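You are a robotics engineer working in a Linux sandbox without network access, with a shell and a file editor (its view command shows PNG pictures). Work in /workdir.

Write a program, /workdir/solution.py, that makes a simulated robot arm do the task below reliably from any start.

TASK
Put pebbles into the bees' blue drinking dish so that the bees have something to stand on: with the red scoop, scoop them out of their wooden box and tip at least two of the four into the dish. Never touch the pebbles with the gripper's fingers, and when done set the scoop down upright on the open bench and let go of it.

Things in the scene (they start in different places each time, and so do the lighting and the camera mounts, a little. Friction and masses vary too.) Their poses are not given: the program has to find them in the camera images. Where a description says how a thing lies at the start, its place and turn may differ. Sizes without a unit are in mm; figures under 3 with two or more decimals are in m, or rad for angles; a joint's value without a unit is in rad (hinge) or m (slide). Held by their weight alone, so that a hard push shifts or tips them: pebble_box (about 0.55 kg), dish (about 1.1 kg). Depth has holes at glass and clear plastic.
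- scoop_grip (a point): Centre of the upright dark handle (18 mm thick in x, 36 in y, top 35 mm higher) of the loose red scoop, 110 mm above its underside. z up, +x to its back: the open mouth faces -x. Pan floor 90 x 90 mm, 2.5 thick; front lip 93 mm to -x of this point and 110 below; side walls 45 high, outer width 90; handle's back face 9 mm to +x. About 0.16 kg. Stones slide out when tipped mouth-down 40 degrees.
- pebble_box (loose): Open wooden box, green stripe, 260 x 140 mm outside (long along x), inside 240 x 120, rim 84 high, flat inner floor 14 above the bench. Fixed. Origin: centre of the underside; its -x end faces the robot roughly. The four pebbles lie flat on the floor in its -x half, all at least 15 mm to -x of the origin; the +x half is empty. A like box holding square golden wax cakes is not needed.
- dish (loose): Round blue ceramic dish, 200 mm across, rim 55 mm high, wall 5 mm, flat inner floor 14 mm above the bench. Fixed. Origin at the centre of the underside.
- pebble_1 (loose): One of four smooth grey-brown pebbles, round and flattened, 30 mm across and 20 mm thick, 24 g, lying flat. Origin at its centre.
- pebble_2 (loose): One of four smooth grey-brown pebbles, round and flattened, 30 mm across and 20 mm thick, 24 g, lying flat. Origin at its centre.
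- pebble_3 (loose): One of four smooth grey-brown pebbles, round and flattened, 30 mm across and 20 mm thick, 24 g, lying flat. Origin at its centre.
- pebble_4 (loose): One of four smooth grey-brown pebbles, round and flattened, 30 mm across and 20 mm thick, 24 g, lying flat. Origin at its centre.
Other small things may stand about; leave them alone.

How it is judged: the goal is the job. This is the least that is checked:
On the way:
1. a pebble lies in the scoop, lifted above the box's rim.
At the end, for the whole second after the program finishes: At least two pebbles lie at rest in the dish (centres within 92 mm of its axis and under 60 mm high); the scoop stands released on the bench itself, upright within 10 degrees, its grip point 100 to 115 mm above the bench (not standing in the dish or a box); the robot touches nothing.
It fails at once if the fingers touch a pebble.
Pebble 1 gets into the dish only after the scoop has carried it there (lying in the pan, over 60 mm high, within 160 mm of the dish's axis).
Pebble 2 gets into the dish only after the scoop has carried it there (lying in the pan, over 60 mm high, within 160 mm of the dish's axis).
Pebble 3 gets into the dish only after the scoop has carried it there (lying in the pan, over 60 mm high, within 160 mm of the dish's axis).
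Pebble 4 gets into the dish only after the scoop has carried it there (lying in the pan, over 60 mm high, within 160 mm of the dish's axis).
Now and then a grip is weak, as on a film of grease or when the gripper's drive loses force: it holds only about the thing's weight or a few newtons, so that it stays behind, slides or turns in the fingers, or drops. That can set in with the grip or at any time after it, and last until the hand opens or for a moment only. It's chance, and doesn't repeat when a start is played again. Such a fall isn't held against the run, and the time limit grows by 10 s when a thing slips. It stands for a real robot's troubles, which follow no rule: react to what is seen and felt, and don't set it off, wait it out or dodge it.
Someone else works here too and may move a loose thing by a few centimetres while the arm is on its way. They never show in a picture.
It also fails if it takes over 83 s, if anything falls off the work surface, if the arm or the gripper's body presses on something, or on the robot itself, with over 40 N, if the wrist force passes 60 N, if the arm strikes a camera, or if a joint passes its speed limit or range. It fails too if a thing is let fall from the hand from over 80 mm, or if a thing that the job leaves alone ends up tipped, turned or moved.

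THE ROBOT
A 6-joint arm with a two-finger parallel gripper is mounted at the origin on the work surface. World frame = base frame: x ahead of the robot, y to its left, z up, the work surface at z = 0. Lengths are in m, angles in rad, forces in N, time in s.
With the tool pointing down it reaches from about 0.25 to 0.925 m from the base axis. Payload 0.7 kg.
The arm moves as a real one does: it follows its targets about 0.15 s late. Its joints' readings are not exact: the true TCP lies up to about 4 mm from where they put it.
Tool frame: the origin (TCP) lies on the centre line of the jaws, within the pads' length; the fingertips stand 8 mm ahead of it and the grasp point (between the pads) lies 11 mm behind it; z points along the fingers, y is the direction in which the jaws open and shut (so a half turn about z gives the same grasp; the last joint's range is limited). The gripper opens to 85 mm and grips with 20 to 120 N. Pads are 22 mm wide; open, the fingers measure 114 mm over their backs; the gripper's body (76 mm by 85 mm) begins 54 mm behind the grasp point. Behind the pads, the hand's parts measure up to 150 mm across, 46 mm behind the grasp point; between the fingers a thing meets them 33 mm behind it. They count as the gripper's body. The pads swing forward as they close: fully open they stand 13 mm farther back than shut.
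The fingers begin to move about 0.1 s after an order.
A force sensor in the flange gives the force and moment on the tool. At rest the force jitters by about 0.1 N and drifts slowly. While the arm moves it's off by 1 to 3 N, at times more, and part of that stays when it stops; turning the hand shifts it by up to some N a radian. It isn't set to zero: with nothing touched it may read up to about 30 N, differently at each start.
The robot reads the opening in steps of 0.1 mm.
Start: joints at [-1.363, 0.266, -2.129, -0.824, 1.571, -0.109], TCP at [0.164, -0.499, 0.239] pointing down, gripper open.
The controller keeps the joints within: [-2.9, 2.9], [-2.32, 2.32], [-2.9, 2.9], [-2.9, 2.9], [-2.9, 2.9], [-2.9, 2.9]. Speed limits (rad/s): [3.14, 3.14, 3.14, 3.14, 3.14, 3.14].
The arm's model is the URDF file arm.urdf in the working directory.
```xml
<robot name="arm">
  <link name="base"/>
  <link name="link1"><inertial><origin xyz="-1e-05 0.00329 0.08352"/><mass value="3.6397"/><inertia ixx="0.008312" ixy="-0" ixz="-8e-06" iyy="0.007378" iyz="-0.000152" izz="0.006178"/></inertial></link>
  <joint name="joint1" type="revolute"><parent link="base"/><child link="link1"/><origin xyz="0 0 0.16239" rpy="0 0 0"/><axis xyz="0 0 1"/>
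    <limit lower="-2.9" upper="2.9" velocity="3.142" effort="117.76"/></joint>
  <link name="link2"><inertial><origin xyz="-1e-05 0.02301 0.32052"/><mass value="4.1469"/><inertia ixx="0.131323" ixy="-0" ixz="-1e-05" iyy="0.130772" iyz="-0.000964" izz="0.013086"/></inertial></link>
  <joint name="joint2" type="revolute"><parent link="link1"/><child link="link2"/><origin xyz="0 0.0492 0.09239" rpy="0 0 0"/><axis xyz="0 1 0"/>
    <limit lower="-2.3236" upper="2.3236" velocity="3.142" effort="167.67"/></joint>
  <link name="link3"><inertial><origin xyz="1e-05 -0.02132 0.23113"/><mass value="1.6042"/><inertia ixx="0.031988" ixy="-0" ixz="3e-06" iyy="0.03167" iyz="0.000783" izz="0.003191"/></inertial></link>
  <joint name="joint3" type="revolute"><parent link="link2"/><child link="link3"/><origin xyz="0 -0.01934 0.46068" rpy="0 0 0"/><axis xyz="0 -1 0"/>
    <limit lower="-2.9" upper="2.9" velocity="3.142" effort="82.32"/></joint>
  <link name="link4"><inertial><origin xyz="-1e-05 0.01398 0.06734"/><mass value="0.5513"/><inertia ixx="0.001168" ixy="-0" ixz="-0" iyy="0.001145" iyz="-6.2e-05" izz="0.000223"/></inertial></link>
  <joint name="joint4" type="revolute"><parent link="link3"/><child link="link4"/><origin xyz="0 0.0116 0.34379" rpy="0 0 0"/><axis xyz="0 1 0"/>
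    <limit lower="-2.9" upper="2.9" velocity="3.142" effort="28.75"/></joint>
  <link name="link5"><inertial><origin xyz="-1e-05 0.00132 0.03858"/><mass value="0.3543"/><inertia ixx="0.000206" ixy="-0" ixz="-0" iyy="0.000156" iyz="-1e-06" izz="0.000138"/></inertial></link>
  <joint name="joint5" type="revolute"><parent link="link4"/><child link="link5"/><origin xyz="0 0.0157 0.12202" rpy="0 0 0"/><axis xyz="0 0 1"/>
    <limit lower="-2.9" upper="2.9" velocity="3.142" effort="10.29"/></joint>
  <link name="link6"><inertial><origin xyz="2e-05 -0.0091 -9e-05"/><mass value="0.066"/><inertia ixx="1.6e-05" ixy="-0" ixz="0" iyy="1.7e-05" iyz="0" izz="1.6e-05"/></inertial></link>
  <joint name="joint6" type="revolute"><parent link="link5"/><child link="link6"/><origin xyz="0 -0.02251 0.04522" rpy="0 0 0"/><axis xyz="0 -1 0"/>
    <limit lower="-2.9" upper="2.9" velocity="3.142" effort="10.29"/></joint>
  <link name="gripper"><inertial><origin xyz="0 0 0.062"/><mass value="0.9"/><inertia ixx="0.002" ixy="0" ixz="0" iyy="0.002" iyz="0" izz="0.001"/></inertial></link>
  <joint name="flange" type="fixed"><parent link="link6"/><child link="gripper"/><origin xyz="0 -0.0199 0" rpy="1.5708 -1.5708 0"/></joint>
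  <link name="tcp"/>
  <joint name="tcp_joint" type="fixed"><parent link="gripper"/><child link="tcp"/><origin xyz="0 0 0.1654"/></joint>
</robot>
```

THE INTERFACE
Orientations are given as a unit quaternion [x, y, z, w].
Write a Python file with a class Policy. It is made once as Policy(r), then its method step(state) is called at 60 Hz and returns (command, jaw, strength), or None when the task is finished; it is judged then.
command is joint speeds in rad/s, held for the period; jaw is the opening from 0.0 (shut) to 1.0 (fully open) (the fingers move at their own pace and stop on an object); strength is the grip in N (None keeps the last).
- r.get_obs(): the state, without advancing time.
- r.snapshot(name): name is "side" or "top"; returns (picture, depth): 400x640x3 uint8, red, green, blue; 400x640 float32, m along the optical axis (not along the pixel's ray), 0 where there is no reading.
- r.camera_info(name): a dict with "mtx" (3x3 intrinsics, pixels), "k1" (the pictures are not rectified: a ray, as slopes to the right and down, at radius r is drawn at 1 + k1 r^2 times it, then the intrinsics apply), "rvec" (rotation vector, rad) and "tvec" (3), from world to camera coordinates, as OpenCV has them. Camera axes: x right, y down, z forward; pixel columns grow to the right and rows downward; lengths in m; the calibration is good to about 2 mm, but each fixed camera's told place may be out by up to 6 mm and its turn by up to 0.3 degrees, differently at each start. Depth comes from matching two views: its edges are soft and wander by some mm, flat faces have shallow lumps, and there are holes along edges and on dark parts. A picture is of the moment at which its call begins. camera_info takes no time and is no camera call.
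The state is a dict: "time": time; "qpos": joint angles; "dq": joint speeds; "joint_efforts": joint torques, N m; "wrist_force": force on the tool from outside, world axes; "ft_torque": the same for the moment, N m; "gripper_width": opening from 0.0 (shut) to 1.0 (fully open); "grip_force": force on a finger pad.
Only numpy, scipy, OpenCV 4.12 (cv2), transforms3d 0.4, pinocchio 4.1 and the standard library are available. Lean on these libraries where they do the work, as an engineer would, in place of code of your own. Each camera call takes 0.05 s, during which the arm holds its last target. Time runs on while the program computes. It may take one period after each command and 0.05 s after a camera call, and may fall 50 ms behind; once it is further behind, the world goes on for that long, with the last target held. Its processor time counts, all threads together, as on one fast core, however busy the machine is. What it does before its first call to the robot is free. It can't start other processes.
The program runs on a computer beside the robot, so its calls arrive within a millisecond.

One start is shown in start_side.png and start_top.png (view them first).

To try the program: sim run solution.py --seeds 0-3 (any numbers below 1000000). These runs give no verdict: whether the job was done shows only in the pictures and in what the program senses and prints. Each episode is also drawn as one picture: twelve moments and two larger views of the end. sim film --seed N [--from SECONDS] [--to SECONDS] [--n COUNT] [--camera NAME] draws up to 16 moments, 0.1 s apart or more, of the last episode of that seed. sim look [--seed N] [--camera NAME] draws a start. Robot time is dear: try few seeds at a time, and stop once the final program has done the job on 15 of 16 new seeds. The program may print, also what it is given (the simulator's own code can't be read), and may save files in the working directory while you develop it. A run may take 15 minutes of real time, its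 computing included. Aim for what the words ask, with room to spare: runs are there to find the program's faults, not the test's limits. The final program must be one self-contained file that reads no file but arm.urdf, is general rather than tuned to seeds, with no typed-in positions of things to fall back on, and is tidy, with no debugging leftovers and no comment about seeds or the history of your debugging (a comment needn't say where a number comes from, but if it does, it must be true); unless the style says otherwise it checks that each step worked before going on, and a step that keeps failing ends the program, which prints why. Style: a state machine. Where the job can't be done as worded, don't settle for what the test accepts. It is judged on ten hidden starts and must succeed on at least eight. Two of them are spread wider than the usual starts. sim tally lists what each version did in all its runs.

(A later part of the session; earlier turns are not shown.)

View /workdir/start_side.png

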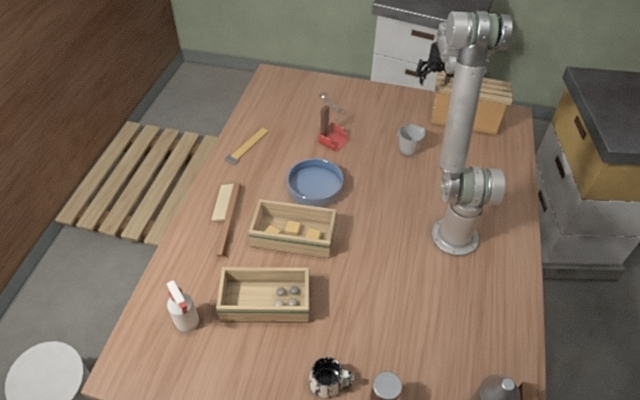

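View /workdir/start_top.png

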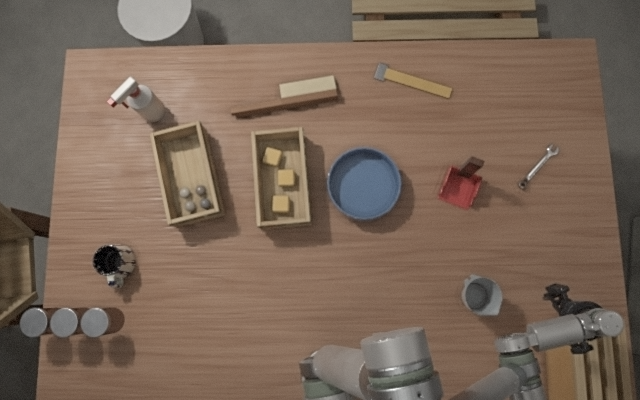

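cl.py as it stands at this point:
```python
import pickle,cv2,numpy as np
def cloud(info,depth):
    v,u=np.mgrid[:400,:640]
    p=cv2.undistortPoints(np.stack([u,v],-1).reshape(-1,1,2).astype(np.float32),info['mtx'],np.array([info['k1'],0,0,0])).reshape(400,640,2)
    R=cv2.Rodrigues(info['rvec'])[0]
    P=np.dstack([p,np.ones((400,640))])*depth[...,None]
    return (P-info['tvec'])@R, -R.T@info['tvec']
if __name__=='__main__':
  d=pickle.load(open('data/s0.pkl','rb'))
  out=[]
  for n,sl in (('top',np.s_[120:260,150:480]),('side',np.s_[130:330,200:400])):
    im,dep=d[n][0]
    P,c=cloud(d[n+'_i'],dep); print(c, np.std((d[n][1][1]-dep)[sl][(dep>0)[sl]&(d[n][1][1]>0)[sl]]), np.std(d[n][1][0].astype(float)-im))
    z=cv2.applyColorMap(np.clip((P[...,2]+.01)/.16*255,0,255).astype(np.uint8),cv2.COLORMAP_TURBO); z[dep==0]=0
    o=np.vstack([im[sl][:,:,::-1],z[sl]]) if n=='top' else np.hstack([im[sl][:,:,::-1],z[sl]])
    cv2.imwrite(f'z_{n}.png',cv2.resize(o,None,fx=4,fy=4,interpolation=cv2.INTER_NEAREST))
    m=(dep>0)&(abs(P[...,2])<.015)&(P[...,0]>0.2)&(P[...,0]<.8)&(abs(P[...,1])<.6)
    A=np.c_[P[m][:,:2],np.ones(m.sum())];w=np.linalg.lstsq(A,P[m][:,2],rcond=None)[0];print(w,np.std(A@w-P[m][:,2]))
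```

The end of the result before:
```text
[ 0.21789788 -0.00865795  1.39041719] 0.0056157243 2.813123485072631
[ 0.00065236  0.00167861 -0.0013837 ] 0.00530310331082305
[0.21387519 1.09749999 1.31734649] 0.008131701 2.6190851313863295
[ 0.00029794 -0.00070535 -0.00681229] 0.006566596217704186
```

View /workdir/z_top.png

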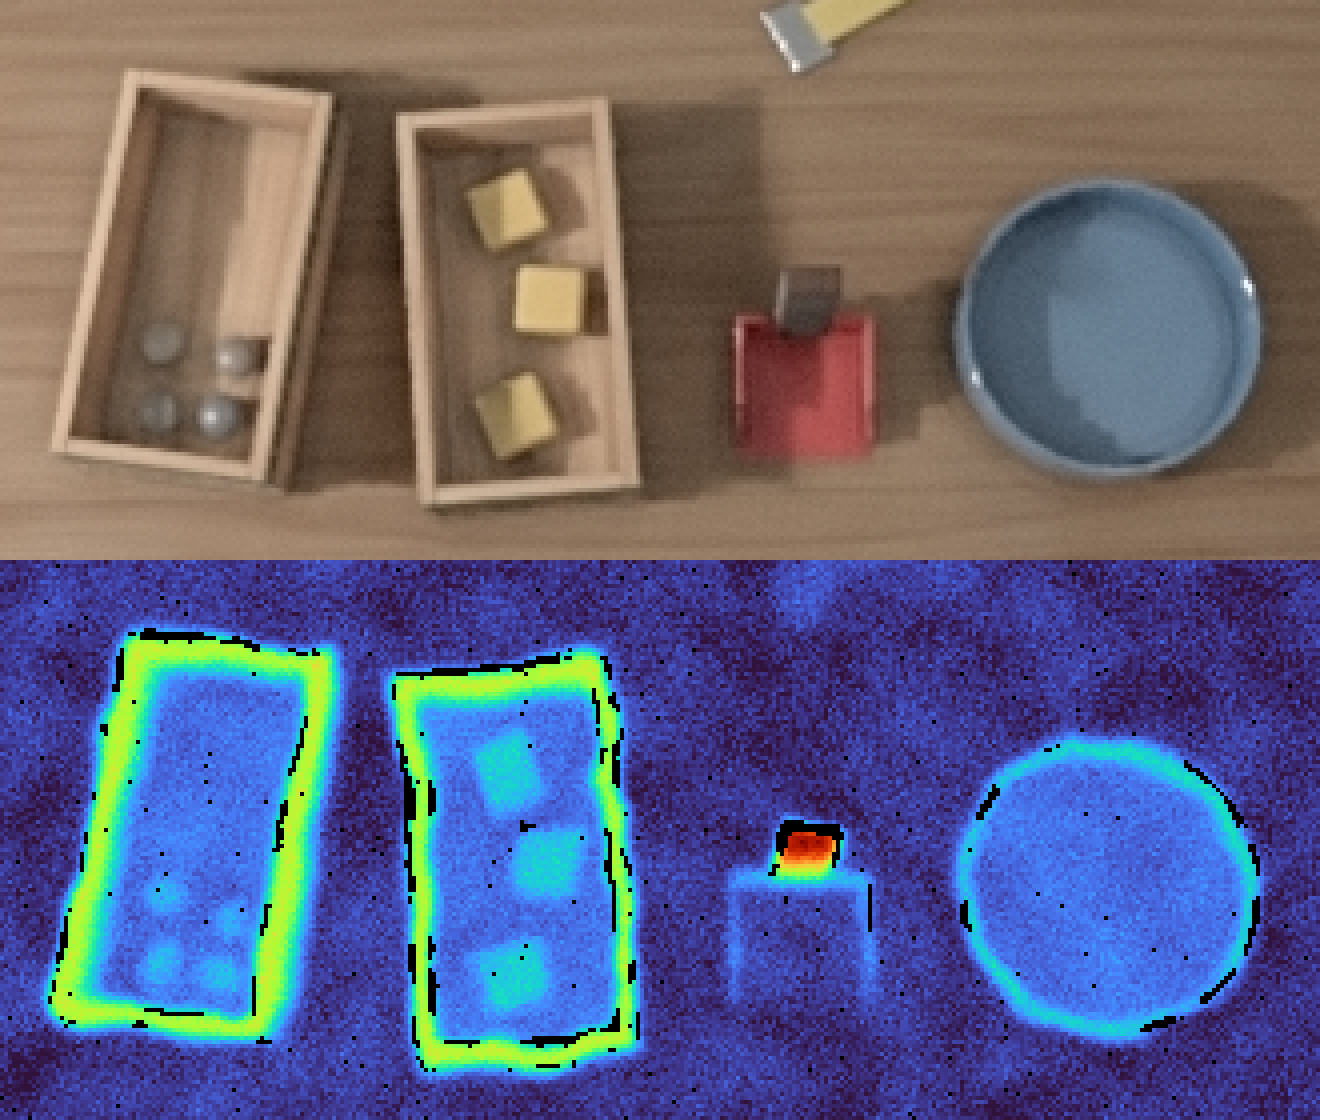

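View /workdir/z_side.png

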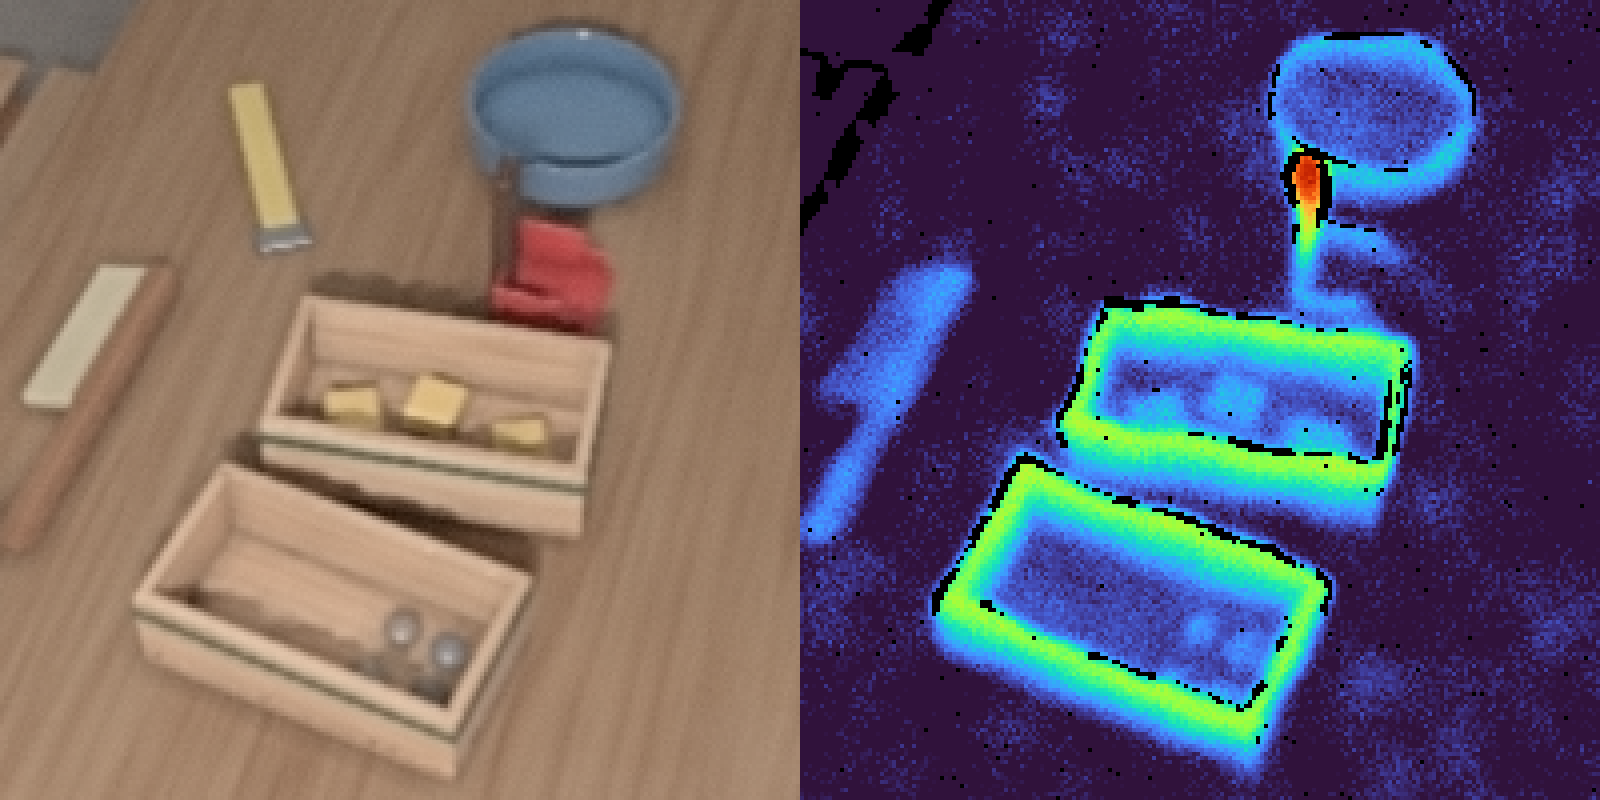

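```bash
cd /workdir; sim look --seed 4 --camera xx; sim look --seed 4; ls pics
cat > z.py <<'E'
import pickle,cv2,numpy as np
from cl import cloud
T=[];S=[]
for k in range(16):
  d=pickle.load(open(f'data/s{k}.pkl','rb'))
  for n,L in (('top',T),('side',S)):
    im=np.mean([x[0] for x in d[n]],0).astype(np.float32)
    P,c=cloud(d[n+'_i'],d[n][0][1])
    m=((im[...,0]>1.75*im[...,1])&(im[...,1]<1.25*im[...,2])&(P[...,2]<.06)&(P[...,2]>-.03)).astype(np.uint8)
    nn,lab,st,ce=cv2.connectedComponentsWithStats(m);i=1+st[1:,4].argmax();u,v=ce[i].astype(int)
    if n=='top':print(k,P[lab==i].mean(0).round(3),im[lab==i].mean(0).round(), im[330:350,200:280].mean((0,1)).round())
    L.append(cv2.resize(im[v-42:v+28,u-35:u+35,::-1].astype(np.uint8),None,fx=3.4,fy=3.4,interpolation=cv2.INTER_CUBIC))
cv2.imwrite('z.png',np.vstack([np.hstack(T[:8]),np.hstack(S[:8]),np.hstack(T[8:]),np.hstack(S[8:])]))
E
python z.py
```

View /workdir/z.png

```text
picture: /workdir/pics/look_2.png
look_2.png
0 [ 0.447 -0.084  0.002] [134.  62.  60.] [153. 127. 104.]
1 [ 0.488 -0.283  0.   ] [110.  51.  48.] [130. 109.  88.]
2 [0.478 0.158 0.013] [112.  54.  52.] [145. 119.  98.]
3 [0.496 0.047 0.009] [123.  58.  55.] [146. 121. 100.]
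4 [ 0.493  0.142 -0.003] [127.  59.  57.] [150. 126. 104.]
5 [ 0.418 -0.116 -0.002] [101.  46.  44.] [135. 109.  91.]
6 [0.536 0.138 0.01 ] [143.  71.  67.] [159. 132. 110.]
7 [ 0.495 -0.36   0.008] [124.  55.  53.] [150. 122. 101.]
8 [0.487 0.136 0.013] [144.  67.  64.] [154. 127. 104.]
9 [ 0.408 -0.159  0.002] [99. 48. 45.] [145. 120.  99.]
10 [ 0.532 -0.343  0.01 ] [111.  52.  50.] [145. 121. 101.]
11 [ 0.456 -0.391  0.004] [105.  48.  46.] [145. 119.  95.]
12 [0.453 0.383 0.004] [96. 46. 44.] [145. 121.  98.]
13 [ 0.459 -0.336  0.012] [125.  60.  58.] [135. 113.  92.]
14 [ 0.437 -0.365  0.014] [117.  52.  50.] [147. 119.  98.]
15 [ 0.536 -0.266  0.002] [112.  57.  52.] [143. 118.  95.]
refused: cameras: side, top
```

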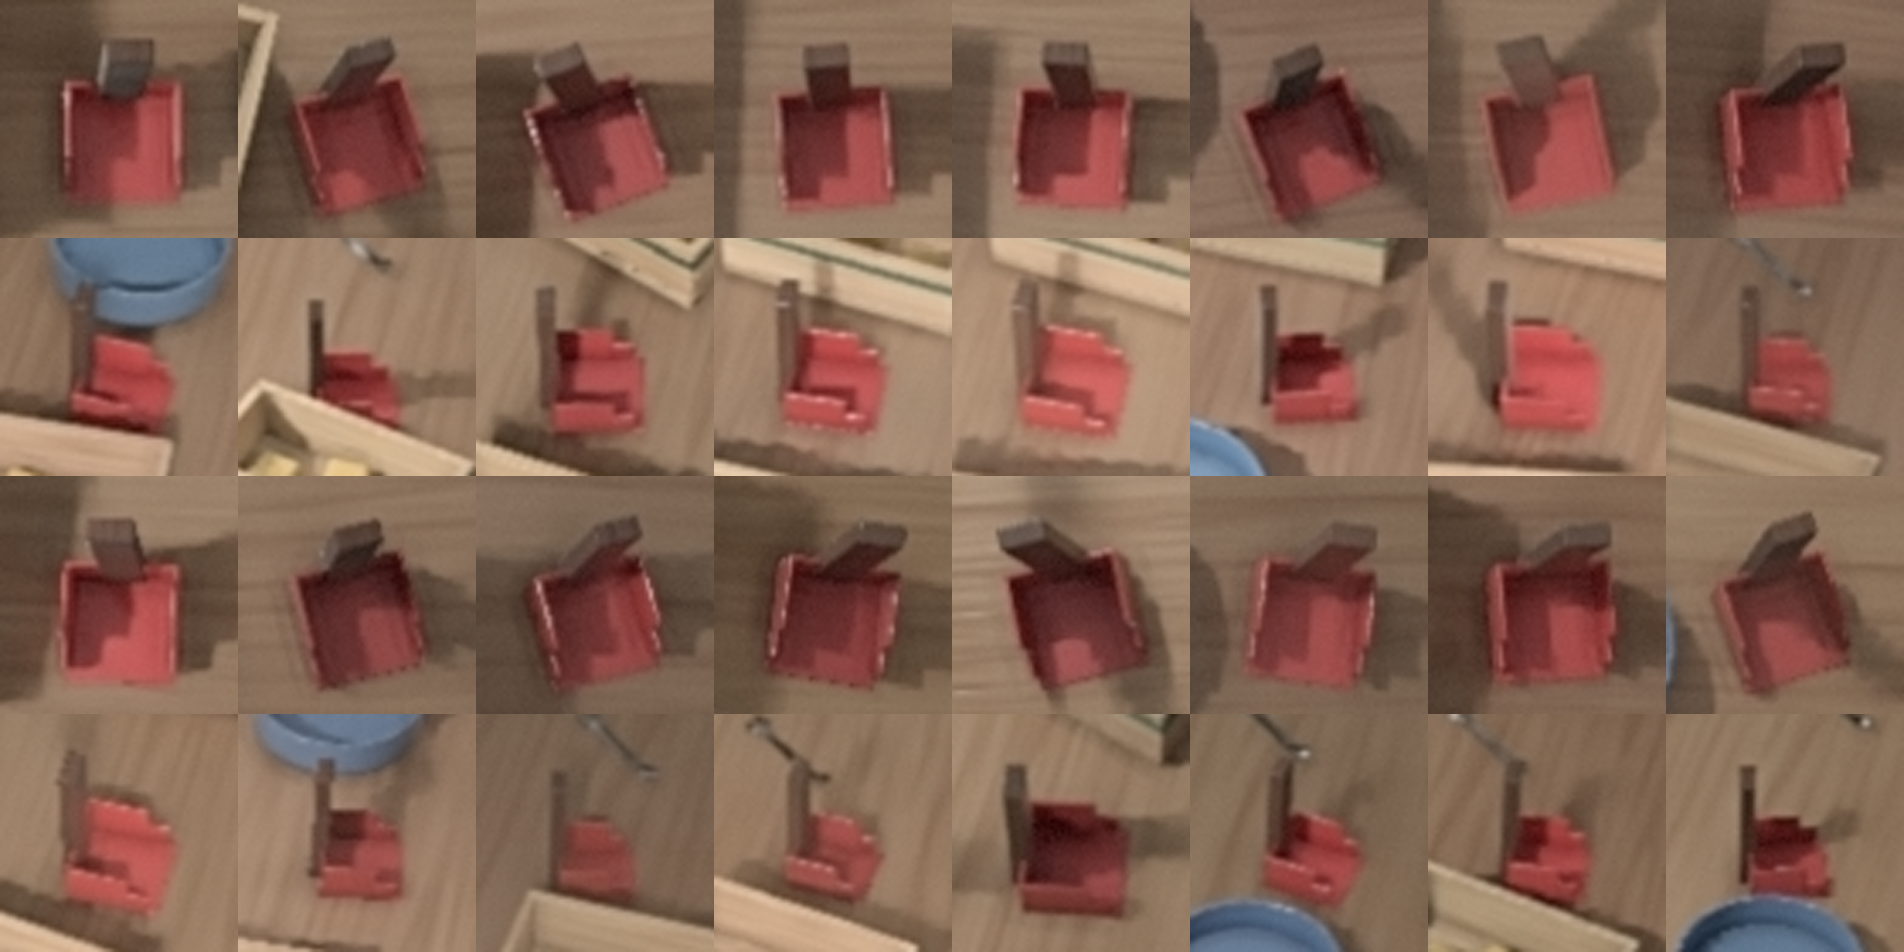

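```bash
cd /workdir; mkdir -p parts; cat > parts/a_head.py <<'E'
"""Scoop pebbles out of their box, tip them into the bees' dish and put the scoop away.

The program is a state machine (see Policy). Each state is a generator that yields once per
control period and returns the next state. Poses are 4x4 matrices in the world frame. The
scoop's frame has the axes of its grip point, and its origin on the underside below that point.
"""
import itertools
import os

import cv2
import numpy as np
import pinocchio as pin
from scipy.ndimage import map_coordinates
from scipy.optimize import least_squares
from scipy.spatial.transform import Rotation

cv2.setNumThreads(1)

# Sizes of the things, in m.
BOX_HALF = np.array([0.130, 0.070])
BOX_WALL, BOX_RIM, BOX_FLOOR = 0.010, 0.084, 0.014
DISH_RADIUS, DISH_RIM, DISH_FLOOR = 0.100, 0.055, 0.014
PEBBLE_RADIUS, PEBBLE_THICK = 0.015, 0.020
LIP = np.array([-0.093, 0.0, 0.0])
HEEL = np.array([0.009, 0.0, 0.0])
PAN_CENTRE = np.array([-0.048, 0.0, 0.015])
HANDLE_TOP = 0.145

# The height maps cover the part of the bench that the arm can work on.
MAP_ORIGIN, MAP_CELL, MAP_SHAPE = np.array([0.10, -0.76]), 0.004, (210, 380)


# ---------------------------------------------------------------- geometry

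def pose(position=(0, 0, 0), yaw=0.0, pitch=0.0, roll=0.0):
    """Pose from a position and z-y-x angles. A negative pitch tips the scoop mouth-down."""
    result = np.eye(4)
    result[:3, :3] = pin.rpy.rpyToMatrix(float(roll), float(pitch), float(yaw))
    result[:3, 3] = position
    return result


def apply(frame, points):
    return points @ frame[:3, :3].T + frame[:3, 3]


def pinned(frame, point, position):
    """The pose that is turned like `frame` and has its own `point` at `position`."""
    result = frame.copy()
    result[:3, 3] = position - frame[:3, :3] @ point
    return result


def yaw_of(frame):
    return np.arctan2(frame[1, 0], frame[0, 0])


def tilt_of(frame):
    return np.arccos(np.clip(frame[2, 2], -1, 1))


def turn_between(a, b):
    return np.linalg.norm(pin.log3(a[:3, :3].T @ b[:3, :3]))


def cuboid(xs, ys, zs):
    return np.array(list(itertools.product(xs, ys, zs)))


def edge_points(corners, spacing=0.006):
    """Points along the twelve edges of a cuboid."""
    points = []
    for i, bit in itertools.product(range(8), (1, 2, 4)):
        if not i & bit:
            a, b = corners[i], corners[i | bit]
            count = int(np.linalg.norm(b - a) / spacing)
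            points += [a + (b - a) * (k + 0.5) / count for k in range(count)]
    return np.array(points)


PAN_PARTS = [cuboid((-0.093, -0.003), (-0.045, 0.045), (0, 0.0025)),
             cuboid((-0.006, -0.003), (-0.045, 0.045), (0, 0.045))]
for _ys in ((-0.045, -0.042), (0.042, 0.045)):
    PAN_PARTS += [cuboid((-0.063, -0.003), _ys, (0, 0.045)),
                  cuboid((-0.085, -0.063), _ys, (0, 0.024))]
HANDLE_PART = cuboid((-0.009, 0.009), (-0.018, 0.018), (0.005, HANDLE_TOP))
PAN_EDGES = np.vstack([edge_points(part) for part in PAN_PARTS])
SCOOP_CORNERS = np.vstack(PAN_PARTS + [HANDLE_PART])
E
cat > parts/b_vision.py <<'E'


# ---------------------------------------------------------------- cameras

class Camera:
    """A fixed camera. `shift` corrects its told place."""

    def __init__(self, info):
        self.mtx, self.k1 = np.array(info["mtx"]), info["k1"]
        self.rot = cv2.Rodrigues(np.array(info["rvec"], float))[0]
        self.told_place = -self.rot.T @ np.ravel(info["tvec"])
        self.shift = np.zeros(3)
        pixels = np.mgrid[:640, :400].T.reshape(-1, 1, 2).astype(np.float32)
        slopes = cv2.undistortPoints(pixels, self.mtx, np.array([self.k1, 0, 0, 0]))
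        rays = np.dstack([slopes.reshape(400, 640, 2), np.ones((400, 640))])
        self.rays = (rays @ self.rot).astype(np.float32)

    @property
    def place(self):
        return self.told_place + self.shift

    def project(self, points):
        """Pixels (column, row) and depths of world points."""
        local = (points - self.place) @ self.rot.T
        slopes = local[:, :2] / local[:, 2:]
        slopes *= 1 + self.k1 * np.sum(slopes ** 2, axis=1, keepdims=True)
        return slopes * self.mtx.diagonal()[:2] + self.mtx[:2, 2], local[:, 2]


def sample(image, pixels):
    return map_coordinates(image, pixels.T[::-1], order=1, mode="nearest")


class View:
    """One picture with its depth, its world points and its colour classes."""

    def __init__(self, camera, picture, depth):
        self.camera, self.depth = camera, depth
        self.rgb = picture.astype(np.float32)
        self.points = camera.rays * depth[..., None] + camera.place.astype(np.float32)
        cells = (self.points[..., :2] - MAP_ORIGIN.astype(np.float32)) / MAP_CELL
        self.cell_x, self.cell_y = np.rint(cells).astype(np.int32).transpose(2, 0, 1)
        self.height = self.points[..., 2]
        self.on_map = ((depth > 0) & (self.height > -0.03)
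                       & (self.cell_x >= 0) & (self.cell_x < MAP_SHAPE[0])
                       & (self.cell_y >= 0) & (self.cell_y < MAP_SHAPE[1]))
        red, green, blue = cv2.split(cv2.GaussianBlur(self.rgb, (3, 3), 0.6))
        self.redness = np.minimum(red - 1.6 * green - 4, 3 * (1.35 * blue + 6 - green))
        self.blue = blue > 1.18 * red + 4
        self.golden = (green > 1.42 * blue) & (red < 1.25 * green)
        self.warmth = (red - blue) / (red + blue + 1)
        # Depth of the nearest surface at each pixel, with the soft edges and holes covered.
        self.nearest = cv2.erode(np.where(depth > 0, depth, np.float32(9)), np.ones((5, 5)))

    def footprint(self, mask):
        """Map of the cells that the masked pixels fall in."""
        mask = mask & self.on_map
        grid = np.zeros(MAP_SHAPE, np.float32)
        grid[self.cell_x[mask], self.cell_y[mask]] = 1
        return grid

    def sees(self, points, margin=0.04):
        """Which world points are in the picture with nothing in front of them."""
        pixels, depths = self.camera.project(points)
        inside = np.all((pixels > 1) & (pixels < (638, 398)), axis=1)
        columns, rows = np.clip(np.rint(pixels).astype(int), 0, (639, 399)).T
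        return inside & (self.nearest[rows, columns] > depths - margin)


def footprint(views, select):
    return np.max([view.footprint(select(view)) for view in views], axis=0)


def cell_position(cell):
    return MAP_ORIGIN + MAP_CELL * np.asarray(cell)


MAP_XY = cell_position(np.indices(MAP_SHAPE).transpose(1, 2, 0))
KERNEL_XY = MAP_CELL * np.mgrid[-42:43, -42:43].transpose(1, 2, 0)


def bench_height(view):
    near = view.height[view.on_map & (np.abs(view.height) < 0.02)]
    return np.median(near[np.abs(near - np.median(near)) < 0.01])


# ---------------------------------------------------------------- boxes, dish and pebbles

def wall_offset(xy):
    """How far points in a box's frame lie outside the middle of its walls."""
    return np.max(np.abs(xy) - (BOX_HALF - BOX_WALL / 2), axis=-1)


def rim_band(view):
    return (view.height > 0.060) & (view.height < BOX_RIM + 0.014)


def match_boxes(views, yaws, count, near=None):
    """Rough poses of the best matches of a box's rim in the height map."""
    rim = footprint(views, rim_band)
    evidence = rim - 0.5 * footprint(views, lambda view: view.height < 0.04) * (1 - rim)
    scores = []
    for yaw in yaws:
        kernel = np.abs(wall_offset(KERNEL_XY @ pose(yaw=yaw)[:2, :2])) < 0.006
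        scores.append(cv2.filter2D(evidence, -1, kernel.astype(np.float32) / kernel.sum(),
                                   borderType=cv2.BORDER_CONSTANT))
    best, best_yaw = np.max(scores, axis=0), np.argmax(scores, axis=0)
    if near is not None:
        best[np.linalg.norm(MAP_XY - near[:2, 3], axis=2) > 0.085] = 0
    boxes = []
    for _ in range(count):
        cell = np.unravel_index(best.argmax(), MAP_SHAPE)
        if best[cell] < 0.4:
            break
        boxes.append(pose((*cell_position(cell), 0), yaws[best_yaw[cell]]))
        best[wall_offset((MAP_XY - boxes[-1][:2, 3]) @ boxes[-1][:2, :2]) < 0.065] = 0
    return boxes


def fit_box(views, box):
    """Refine a box's pose on the depth points of its walls."""
    points = np.vstack([view.points[view.on_map & rim_band(view)][:, :2] for view in views])
    points = points[np.abs(wall_offset((points - box[:2, 3]) @ box[:2, :2])) < 0.016]

    def residual(x):
        return wall_offset((points - x[:2]) @ pose(yaw=x[2])[:2, :2])

    x = least_squares(residual, [*box[:2, 3], yaw_of(box)], loss="soft_l1", f_scale=0.004,
                      x_scale=(1, 1, 10), max_nfev=12).x
    return pose((*x[:2], 0), x[2])


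def find_dish(views):
    """The dish's centre on the bench, or None."""
    blue = footprint(views, lambda view: view.blue & (view.height < DISH_RIM + 0.02))
    bare = footprint(views, lambda view: ~view.blue & (view.height < 0.02))
    disc = (np.linalg.norm(KERNEL_XY, axis=2) < DISH_RADIUS).astype(np.float32)
    score = cv2.filter2D(blue - bare, -1, disc / disc.sum(), borderType=cv2.BORDER_CONSTANT)
    if score.max() < 0.25:
        return None
    return np.append(MAP_XY[score > score.max() - 0.01].mean(axis=0), 0)


# ---------------------------------------------------------------- the scoop

class Silhouette:
    """The red pixels of one view around a point, to be compared with the scoop's model."""
    HALF, ZOOM = 56, 2

    def __init__(self, view, centre):
        self.view = view
        pixel = np.rint(view.camera.project(centre[None])[0][0]).astype(int)
        self.corner = np.clip(pixel - self.HALF, 0, np.array([640, 400]) - 2 * self.HALF)
        window = np.s_[self.corner[1]:self.corner[1] + 2 * self.HALF,
                       self.corner[0]:self.corner[0] + 2 * self.HALF]
        zoom = dict(dsize=None, fx=self.ZOOM, fy=self.ZOOM)
        red = (cv2.resize(view.redness[window], **zoom) > 0).astype(np.uint8)
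        self.red = cv2.morphologyEx(red, cv2.MORPH_OPEN, np.ones((5, 5)))
        self.nearest = cv2.resize(view.nearest[window], interpolation=cv2.INTER_NEAREST, **zoom)
        filled = np.zeros_like(self.red)
        outlines = cv2.findContours(self.red, cv2.RETR_EXTERNAL, cv2.CHAIN_APPROX_SIMPLE)[0]
        cv2.drawContours(filled, outlines, -1, 1, cv2.FILLED)
        self.filled = filled > 0
        outside = np.minimum(cv2.distanceTransform(1 - filled, cv2.DIST_L2, 5), 60)
        inside = np.minimum(cv2.distanceTransform(filled, cv2.DIST_L2, 5), 60)
        self.distance = cv2.GaussianBlur(outside - inside, (5, 5), 1.0) / self.ZOOM

    def pixels(self, points):
        return (self.view.camera.project(points)[0] - self.corner + 0.5) * self.ZOOM - 0.5

    def draw(self, scoop, parts):
        canvas = np.zeros_like(self.red)
        for corners in self.pixels(apply(scoop, np.vstack(parts))).reshape(-1, 8, 2):
            hull = cv2.convexHull(np.rint(corners * 16).astype(np.int32))
            cv2.fillConvexPoly(canvas, hull, 1, shift=4)
        return canvas

    def outline(self, scoop):
        """The model points that should show on the border of the red patch."""
        points = apply(scoop, PAN_EDGES)
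        pixels = self.pixels(points)
        inner = cv2.distanceTransform(self.draw(scoop, PAN_PARTS), cv2.DIST_L2, 3)
        handle = cv2.dilate(self.draw(scoop, [HANDLE_PART]), np.ones((7, 7)))
        return PAN_EDGES[(sample(inner, pixels) < 1.6) & (sample(handle, pixels) == 0)
                         & self.view.sees(points, 0.05)]

    def overlap(self, scoop):
        """Areas of the intersection and of the union of the model's pan and the red patch."""
        depth = self.view.camera.project(apply(scoop, PAN_CENTRE[None]))[1][0]
        pan = self.draw(scoop, PAN_PARTS) > 0
        hidden = (self.nearest < depth - 0.07) | (self.draw(scoop, [HANDLE_PART]) > 0)
        return np.array([np.sum(pan & self.filled), np.sum(pan & ~hidden | self.filled)])


def agreement(silhouettes, scoop):
    """How well a pose of the scoop explains the pictures, from 0 to 1."""
    both, either = np.sum([silhouette.overlap(scoop) for silhouette in silhouettes], axis=0)
    return both / max(either, 1500)


def fit_scoop(silhouettes, place, spread):
    """Fit the scoop's pose place(x) to the red outlines; x is about 0 give or take `spread`."""
    x = np.zeros(len(spread))
    for scale in (3.0, 1.0, 0.7):
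        outlines = [silhouette.outline(place(x * spread)) for silhouette in silhouettes]

        def residual(trial):
            scoop = place(trial * spread)
            misses = [sample(s.distance, s.pixels(apply(scoop, outline)))
                      for s, outline in zip(silhouettes, outlines)]
            misses = np.concatenate(misses) / scale
            return np.concatenate([np.sign(misses) * np.sqrt(np.log1p(misses ** 2)), trial])

        x = least_squares(residual, x, method="lm", max_nfev=8 * (len(x) + 1), xtol=1e-3).x
    return place(x * spread)


def fit_resting_scoop(silhouettes, guess):
    """Refine the pose of a scoop that rests on a level surface."""
    centre = apply(guess, PAN_CENTRE)

    def place(x):
        return pinned(pose(yaw=x[2]) @ guess, PAN_CENTRE, centre + (x[0], x[1], 0))

    return fit_scoop(silhouettes, place, np.array([0.02, 0.02, 0.3]))
E
cat > t1.py <<'E'
import pickle,time
exec(open('parts/a_head.py').read()+open('parts/b_vision.py').read())
np.set_printoptions(precision=1,suppress=True,linewidth=200)
tiles=[]
for k in range(16):
    d=pickle.load(open(f'data/s{k}.pkl','rb'))
    cams=[Camera(d[n+'_i']) for n in('top','side')]
    t=time.process_time()
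    V=[View(c,*d[n][0]) for c,n in zip(cams,('top','side'))]; t1=time.process_time()-t
    for c,v in zip(cams,V): c.shift[2]=-bench_height(v)
    V=[View(c,*d[n][0]) for c,n in zip(cams,('top','side'))]
    t=time.process_time()
    B=match_boxes(V[:1],np.radians(np.arange(-88,90,4)),2); t2=time.process_time()-t
    s=f'{k} z{np.array([c.shift[2] for c in cams])*1e3} '
    for b in B:
        f=[fit_box([v],b) for v in V]
        s+=f' box{(f[1]-f[0])[:2,3]*1e3} {np.degrees(yaw_of(f[1])-yaw_of(f[0])):.1f}'
    D=[find_dish([v]) for v in V]
    s+=f' dish{(D[1]-D[0])[:2]*1e3}'
    c=np.median(V[0].points[(V[0].redness>0)&V[0].on_map&(V[0].height<.06)],0)
    S=[Silhouette(v,c) for v in V]
    t=time.process_time()
    g=pinned(pose(),PAN_CENTRE,np.array([c[0],c[1],PAN_CENTRE[2]]))
    f=[fit_resting_scoop([x],fit_resting_scoop([x],g)) for x in S]; t3=(time.process_time()-t)/4
    s+=f' scoop{(apply(f[1],PAN_CENTRE)-apply(f[0],PAN_CENTRE))[:2]*1e3} {np.degrees(yaw_of(f[1])-yaw_of(f[0])):.1f} {agreement(S[:1],f[0]):.2f} {agreement(S[1:],f[1]):.2f}'
    print(s, np.array([t1,t2,t3])*1e3)
    for x,ff in zip(S,f):
        im=cv2.resize(x.view.rgb[x.corner[1]:x.corner[1]+112,x.corner[0]:x.corner[0]+112,::-1].astype(np.uint8),None,fx=4,fy=4,interpolation=cv2.INTER_CUBIC)
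        for p in x.pixels(apply(ff,x.outline(ff))): cv2.circle(im,tuple(np.rint((p+.5)*2-.5).astype(int)),1,(0,255,0),-1)
        for p in x.pixels(apply(ff,HANDLE_PART)): cv2.circle(im,tuple(np.rint((p+.5)*2-.5).astype(int)),1,(255,255,0),-1)
        tiles.append(im[70:320,104:344])
cv2.imwrite('z.png',np.vstack([np.hstack(tiles[i*8:i*8+8]) for i in range(4)]))
E
OMP_NUM_THREADS=1 python t1.py
```

View /workdir/z.png

```text
0 z[ 2.5 10.4]  box[-8.7  0.3] 0.7 box[-9.  -0.5] 1.6 dish[ -8.9 -13.4] scoop[-6.6 -4.7] 0.1 0.91 0.95 [ 186.6 1487.3   15.5]
1 z[ 6.2 -2.9]  box[ 3.4 -4.4] -1.8 box[-0.5 -3.4] 0.3 dish[  1. -20.] scoop[ 2.6 -3.9] -0.7 0.93 0.94 [224.4 972.8  18.5]
2 z[-7.1 -0.5]  box[ 1.9 12.5] 0.1 box[1.3 7.6] -0.6 dish[ 0.7 -1.3] scoop[2.1 7.3] -1.5 0.85 0.94 [  31.2 1068.7   19. ]
3 z[-4.7 -1.2]  box[2.7 5.2] 0.8 box[-0.2  0.1] -0.3 dish[-1.7 -7.5] scoop[0.7 0.2] -1.8 0.85 0.93 [  52.6 1154.5   16.1]
4 z[8.3 5.8]  box[-4.5 -2.3] -0.4 box[-1.4 -2.1] 0.2 dish[ -3.  -20.5] scoop[-1.7 -4.9] -0.3 0.90 0.93 [  36.4 1039.2   27.1]
5 z[8.4 8.8]  box[-2.5  3.1] 0.6 box[ 4.4 -4.6] -0.7 dish[-0.6 -9.7] scoop[2.1 2.7] 4.3 0.91 0.93 [ 39.4 966.4  17. ]
6 z[-4.8 -6. ]  box[ 1.9 11.9] -0.4 box[2.1 7.2] -1.3 dish[1.4 2. ] scoop[ 1.9 10.3] -1.8 0.93 0.93 [ 45.5 983.5  28.6]
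7 z[-1.2  0.1]  box[1.3 9.8] -1.3 box[0.  6.9] 0.1 dish[-6. -6.] scoop[2.7 4.4] -2.7 0.92 0.94 [ 42.9 971.9  17.4]
8 z[-7.8 -1.6]  box[-6.3  3.6] -1.6 box[-2.7 -3.2] 1.4 dish[ -1.7 -28.2] scoop[-2.   0.3] 2.1 0.92 0.94 [ 31.1 974.2  22.3]
9 z[2.9 8.1]  box[-8.5  9.7] -0.2 box[-6.9  6.9] -0.2 dish[-5.4  2.5] scoop[-5.6 10.4] 6.0 0.89 0.90 [  44.6 1231.2   31.3]
Traceback (most recent call last):
  File "/workdir/t1.py", line 19, in <module>
    s+=f' dish{(D[1]-D[0])[:2]*1e3}'
                ~~~~^~~~~
TypeError: unsupported operand type(s) for -: 'NoneType' and 'float'
```

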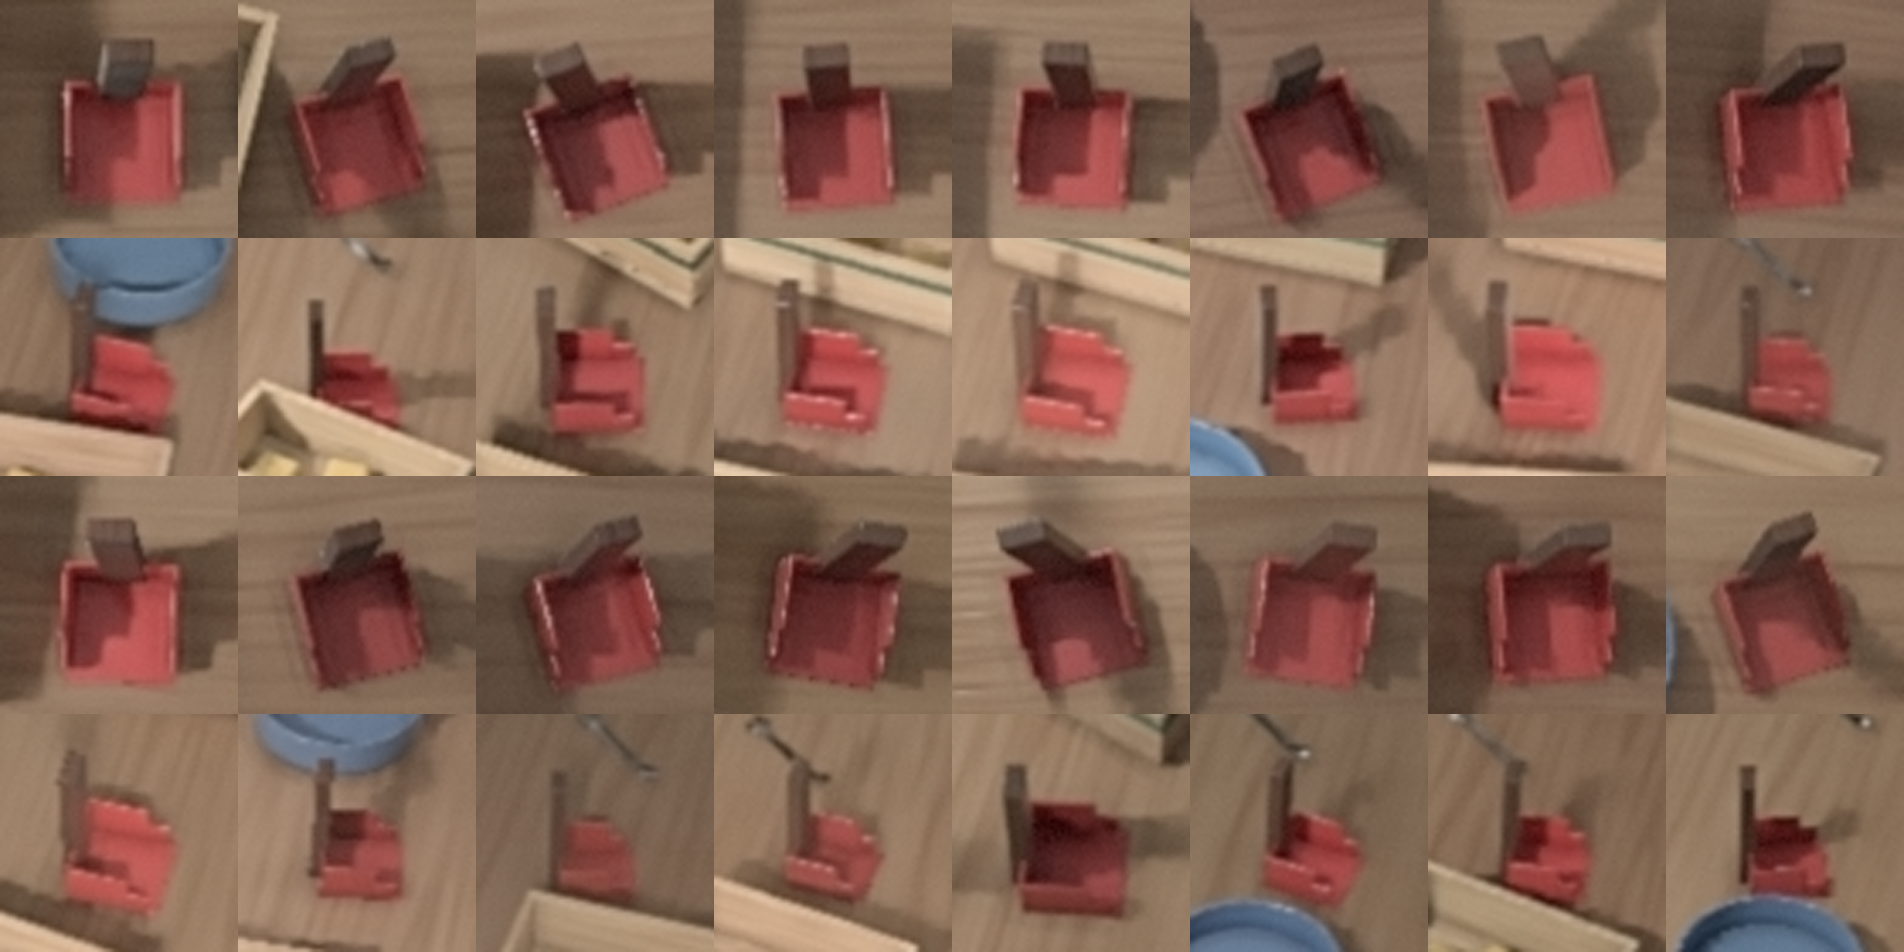

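```bash
cd /workdir; python - <<'E'
s=open('parts/b_vision.py').read()
a=s.index('def match_boxes'); b=s.index('# ---------------------------------------------------------------- the scoop')
s=s[:a]+'''def halved(grid):
    return cv2.resize(grid, None, fx=0.5, fy=0.5, interpolation=cv2.INTER_AREA)


def match(evidence, template):
    """Mean of a half-size map under a template that is centred on each cell in turn."""
    return cv2.filter2D(evidence, -1, template.astype(np.float32) / np.float32(template.sum()),
                        borderType=cv2.BORDER_CONSTANT)


def match_boxes(views, yaws, count, near=None):
    """Rough poses of the best matches of a box's rim in the height map."""
    rim = footprint(views, rim_band)
    evidence = halved(rim - 0.5 * footprint(views, lambda view: view.height < 0.04) * (1 - rim))
    scores = [match(evidence, np.abs(wall_offset(TEMPLATE_XY @ pose(yaw=yaw)[:2, :2])) < 0.006)
              for yaw in yaws]
    best, best_yaw = np.max(scores, axis=0), np.argmax(scores, axis=0)
    if near is not None:
        best[np.linalg.norm(HALF_MAP_XY - near[:2, 3], axis=2) > 0.085] = 0
    boxes = []
    for _ in range(count):
        cell = np.unravel_index(best.argmax(), best.shape)
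        if best[cell] < 0.3:
            break
        box = pose((*HALF_MAP_XY[cell], 0), yaws[best_yaw[cell]])
        best[wall_offset((HALF_MAP_XY - box[:2, 3]) @ box[:2, :2]) < 0.065] = 0
        boxes.append(box)
    return boxes


def fit_box_walls(views, box):
    """Refine a box's pose on the depth points of its walls."""
    points = np.vstack([view.points[view.on_map & rim_band(view)][:, :2] for view in views])
    points = points[np.abs(wall_offset((points - box[:2, 3]) @ box[:2, :2])) < 0.018]

    def residual(x):
        return wall_offset((points - x[:2]) @ pose(yaw=x[2])[:2, :2])

    x = least_squares(residual, [*box[:2, 3], yaw_of(box)], loss="soft_l1", f_scale=0.004,
                      x_scale=(1, 1, 10), max_nfev=12).x
    return pose((*x[:2], 0), x[2])


def fit_box_rim(views, box):
    """Refine a box's pose on the two edges of its rim, which are sharper in colour than in depth."""
    shifts = np.arange(-6, 7) * 0.001
    across = np.arange(-12, 13) * 0.001
    best_score, best = -np.inf, box
    for turn in np.radians(np.arange(-2, 2.1, 0.5)):
        frame = box @ pose(yaw=turn)
        scores = np.zeros((2, len(shifts)))
        for axis, side in itertools.product((0, 1), (-1, 1)):
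            along = np.arange(0.016 - BOX_HALF[1 - axis], BOX_HALF[1 - axis] - 0.014, 0.006)
            strip = np.full((len(along), len(across), 3), BOX_RIM)
            strip[..., axis] = side * (BOX_HALF[axis] - BOX_WALL / 2) + across
            strip[..., 1 - axis] = along[:, None]
            strip = apply(frame, strip)
            for view in views:
                grey = sample(view.log_grey, view.camera.project(strip.reshape(-1, 3))[0])
                grey = grey.reshape(len(along), -1)[view.sees(strip[:, 12])]
                rise = np.clip(grey[:, 2:] - grey[:, :-2], -0.15, 0.15).sum(axis=0)
                scores[axis] += rise[:len(shifts)] - rise[-len(shifts):]
        if scores.max(axis=1).sum() > best_score:
            best_score = scores.max(axis=1).sum()
            best = frame @ pose((*shifts[scores.argmax(axis=1)], 0))
    return best


def fit_box(views, box):
    return fit_box_rim(views, fit_box_walls(views, box))


def find_dish(views):
    """The dish's centre on the bench, or None."""
    blue = footprint(views, lambda view: view.blue & (view.height < DISH_RIM + 0.02))
    bare = footprint(views, lambda view: ~view.blue & (view.height < 0.02))
    score = match(halved(blue - bare), np.linalg.norm(TEMPLATE_XY, axis=2) < DISH_RADIUS)
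    if score.max() < 0.15:
        return None
    centre = HALF_MAP_XY[np.unravel_index(score.argmax(), score.shape)]
    wall = np.vstack([view.points[view.on_map & view.blue & (view.height > 0.032)][:, :2]
                      for view in views])
    wall = wall[np.abs(np.linalg.norm(wall - centre, axis=1) - DISH_RADIUS) < 0.035]
    if len(wall) < 50:
        return None
    fit = least_squares(lambda x: np.linalg.norm(wall - x, axis=1) - (DISH_RADIUS - 0.003),
                        centre, loss="soft_l1", f_scale=0.004, max_nfev=12)
    return np.append(fit.x, 0)


'''+s[b:]
s=s.replace('''KERNEL_XY = MAP_CELL * np.mgrid[-42:43, -42:43].transpose(1, 2, 0)''','''HALF_MAP_XY = MAP_XY[::2, ::2] + MAP_CELL / 2
TEMPLATE_XY = 2 * MAP_CELL * np.mgrid[-19:20, -19:20].transpose(1, 2, 0)''')
s=s.replace('''        self.warmth =''','''        self.log_grey = np.log(self.rgb[..., 1] + 10)
        self.warmth =''')
open('parts/b_vision.py','w').write(s)
s=open('t1.py').read()
s=s.replace("        s+=f' box{","        w=[fit_box_walls([v],b) for v in V]\n        s+=f' [{np.array([(a-c)[:2,3] for a,c in zip(f,w)]).ravel()*1e3}]'\n        s+=f' box{")
open('t1.py','w').write(s)
E
OMP_NUM_THREADS=1 python t1.py
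```

View /workdir/z.png

```text
0 z[ 2.5 10.4]  [[ 1.1  0.8 -0.3 -2. ]] box[-10.3  -2.5] 0.2 [[ 1.   0.1  1.1 -1.9]] box[-8.9 -2.9] 0.2 dish[-2.8 -3.4] scoop[-6.6 -4.7] 0.1 0.91 0.95 [ 56.1 464.5  13.2]
1 z[ 6.2 -2.9]  [[ 1.  0.  3. -4.]] box[ 1.6 -7.5] -0.6 [[ 3.2  0.1  0.1 -3.2]] box[ 0.5 -7.7] -0.2 dish[ 4.  -9.7] scoop[ 2.6 -3.9] -0.7 0.93 0.94 [259.1 447.   16. ]
2 z[-7.1 -0.5]  [[ 1.4  3.9  0.8 -2.1]] box[1.3 6.6] -0.4 [[ 1.3  0.6  0.6 -1.3]] box[0.4 5.7] -0.2 dish[5.9 8.3] scoop[2.1 7.3] -1.5 0.85 0.94 [ 34.2 367.4  16.2]
3 z[-4.7 -1.2]  [[ 2.  1. -0. -3.]] box[0.6 1.2] -0.2 [[ 1.  -0.1  1.4 -5.2]] box[ 0.1 -4.9] 0.2 dish[-4.3 -8.3] scoop[0.7 0.2] -1.8 0.85 0.93 [ 33.6 358.   15.7]
4 z[8.3 5.8]  [[ 1.9  2.1  2.1 -1.9]] box[-4.3 -6.6] 0.0 [[ 1.1  0.9  0.6 -3.1]] box[-1.9 -6.4] 0.2 dish[ 6.1 -2.6] scoop[-1.7 -4.9] -0.3 0.90 0.93 [ 31.6 387.2  14.8]
5 z[8.4 8.8]  [[ 2.8 -2.2  1.  -0.1]] box[ 2.5 -2.5] 0.3 [[ 1.1  0.8  3.5 -3.5]] box[-0.1 -1.3] 0.1 dish[-0.5 -4.3] scoop[2.1 2.7] 4.3 0.91 0.93 [ 31.4 369.5  16.9]
6 z[-4.8 -6. ]  [[-0.4  2.   1.3 -1.8]] box[3.6 8.2] -0.5 [[-1. -1. -1. -1.]] box[2.1 7.1] -0.4 dish[1.6 5.5] scoop[ 1.9 10.3] -1.8 0.93 0.93 [ 29.6 368.9  15. ]
7 z[-1.2  0.1]  [[ 2.1  0.7  1.5 -3.3]] box[-0.5  3.6] -0.2 [[ 0.9  2.1 -0.9 -1.1]] box[-0.5  6.6] 0.2 dish[-0.9  2.3] scoop[2.7 4.4] -2.7 0.92 0.94 [ 28.5 377.3  21. ]
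8 z[-7.8 -1.6]  [[-0.7  2.1  2.6 -2.5]] box[-3.1 -1.2] -0.2 [[-1.  -0.   0.1 -3. ]] box[-1.8 -6.2] 0.5 dish[-5.4 -7.4] scoop[-2.   0.3] 2.1 0.92 0.94 [ 42.1 365.2  12.7]
9 z[2.9 8.1]  [[ 0.6  2.2  1.4 -1.7]] box[-7.9  5.8] 0.3 [[1.  0.1 0.  0. ]] box[-7.9  6.7] 0.8 dish[-3.4 10.6] scoop[-5.6 10.4] 6.0 0.89 0.90 [ 33.4 357.4  19.5]
Traceback (most recent call last):
  File "/workdir/t1.py", line 21, in <module>
    s+=f' dish{(D[1]-D[0])[:2]*1e3}'
                ~~~~^~~~~
TypeError: unsupported operand type(s) for -: 'NoneType' and 'float'
```

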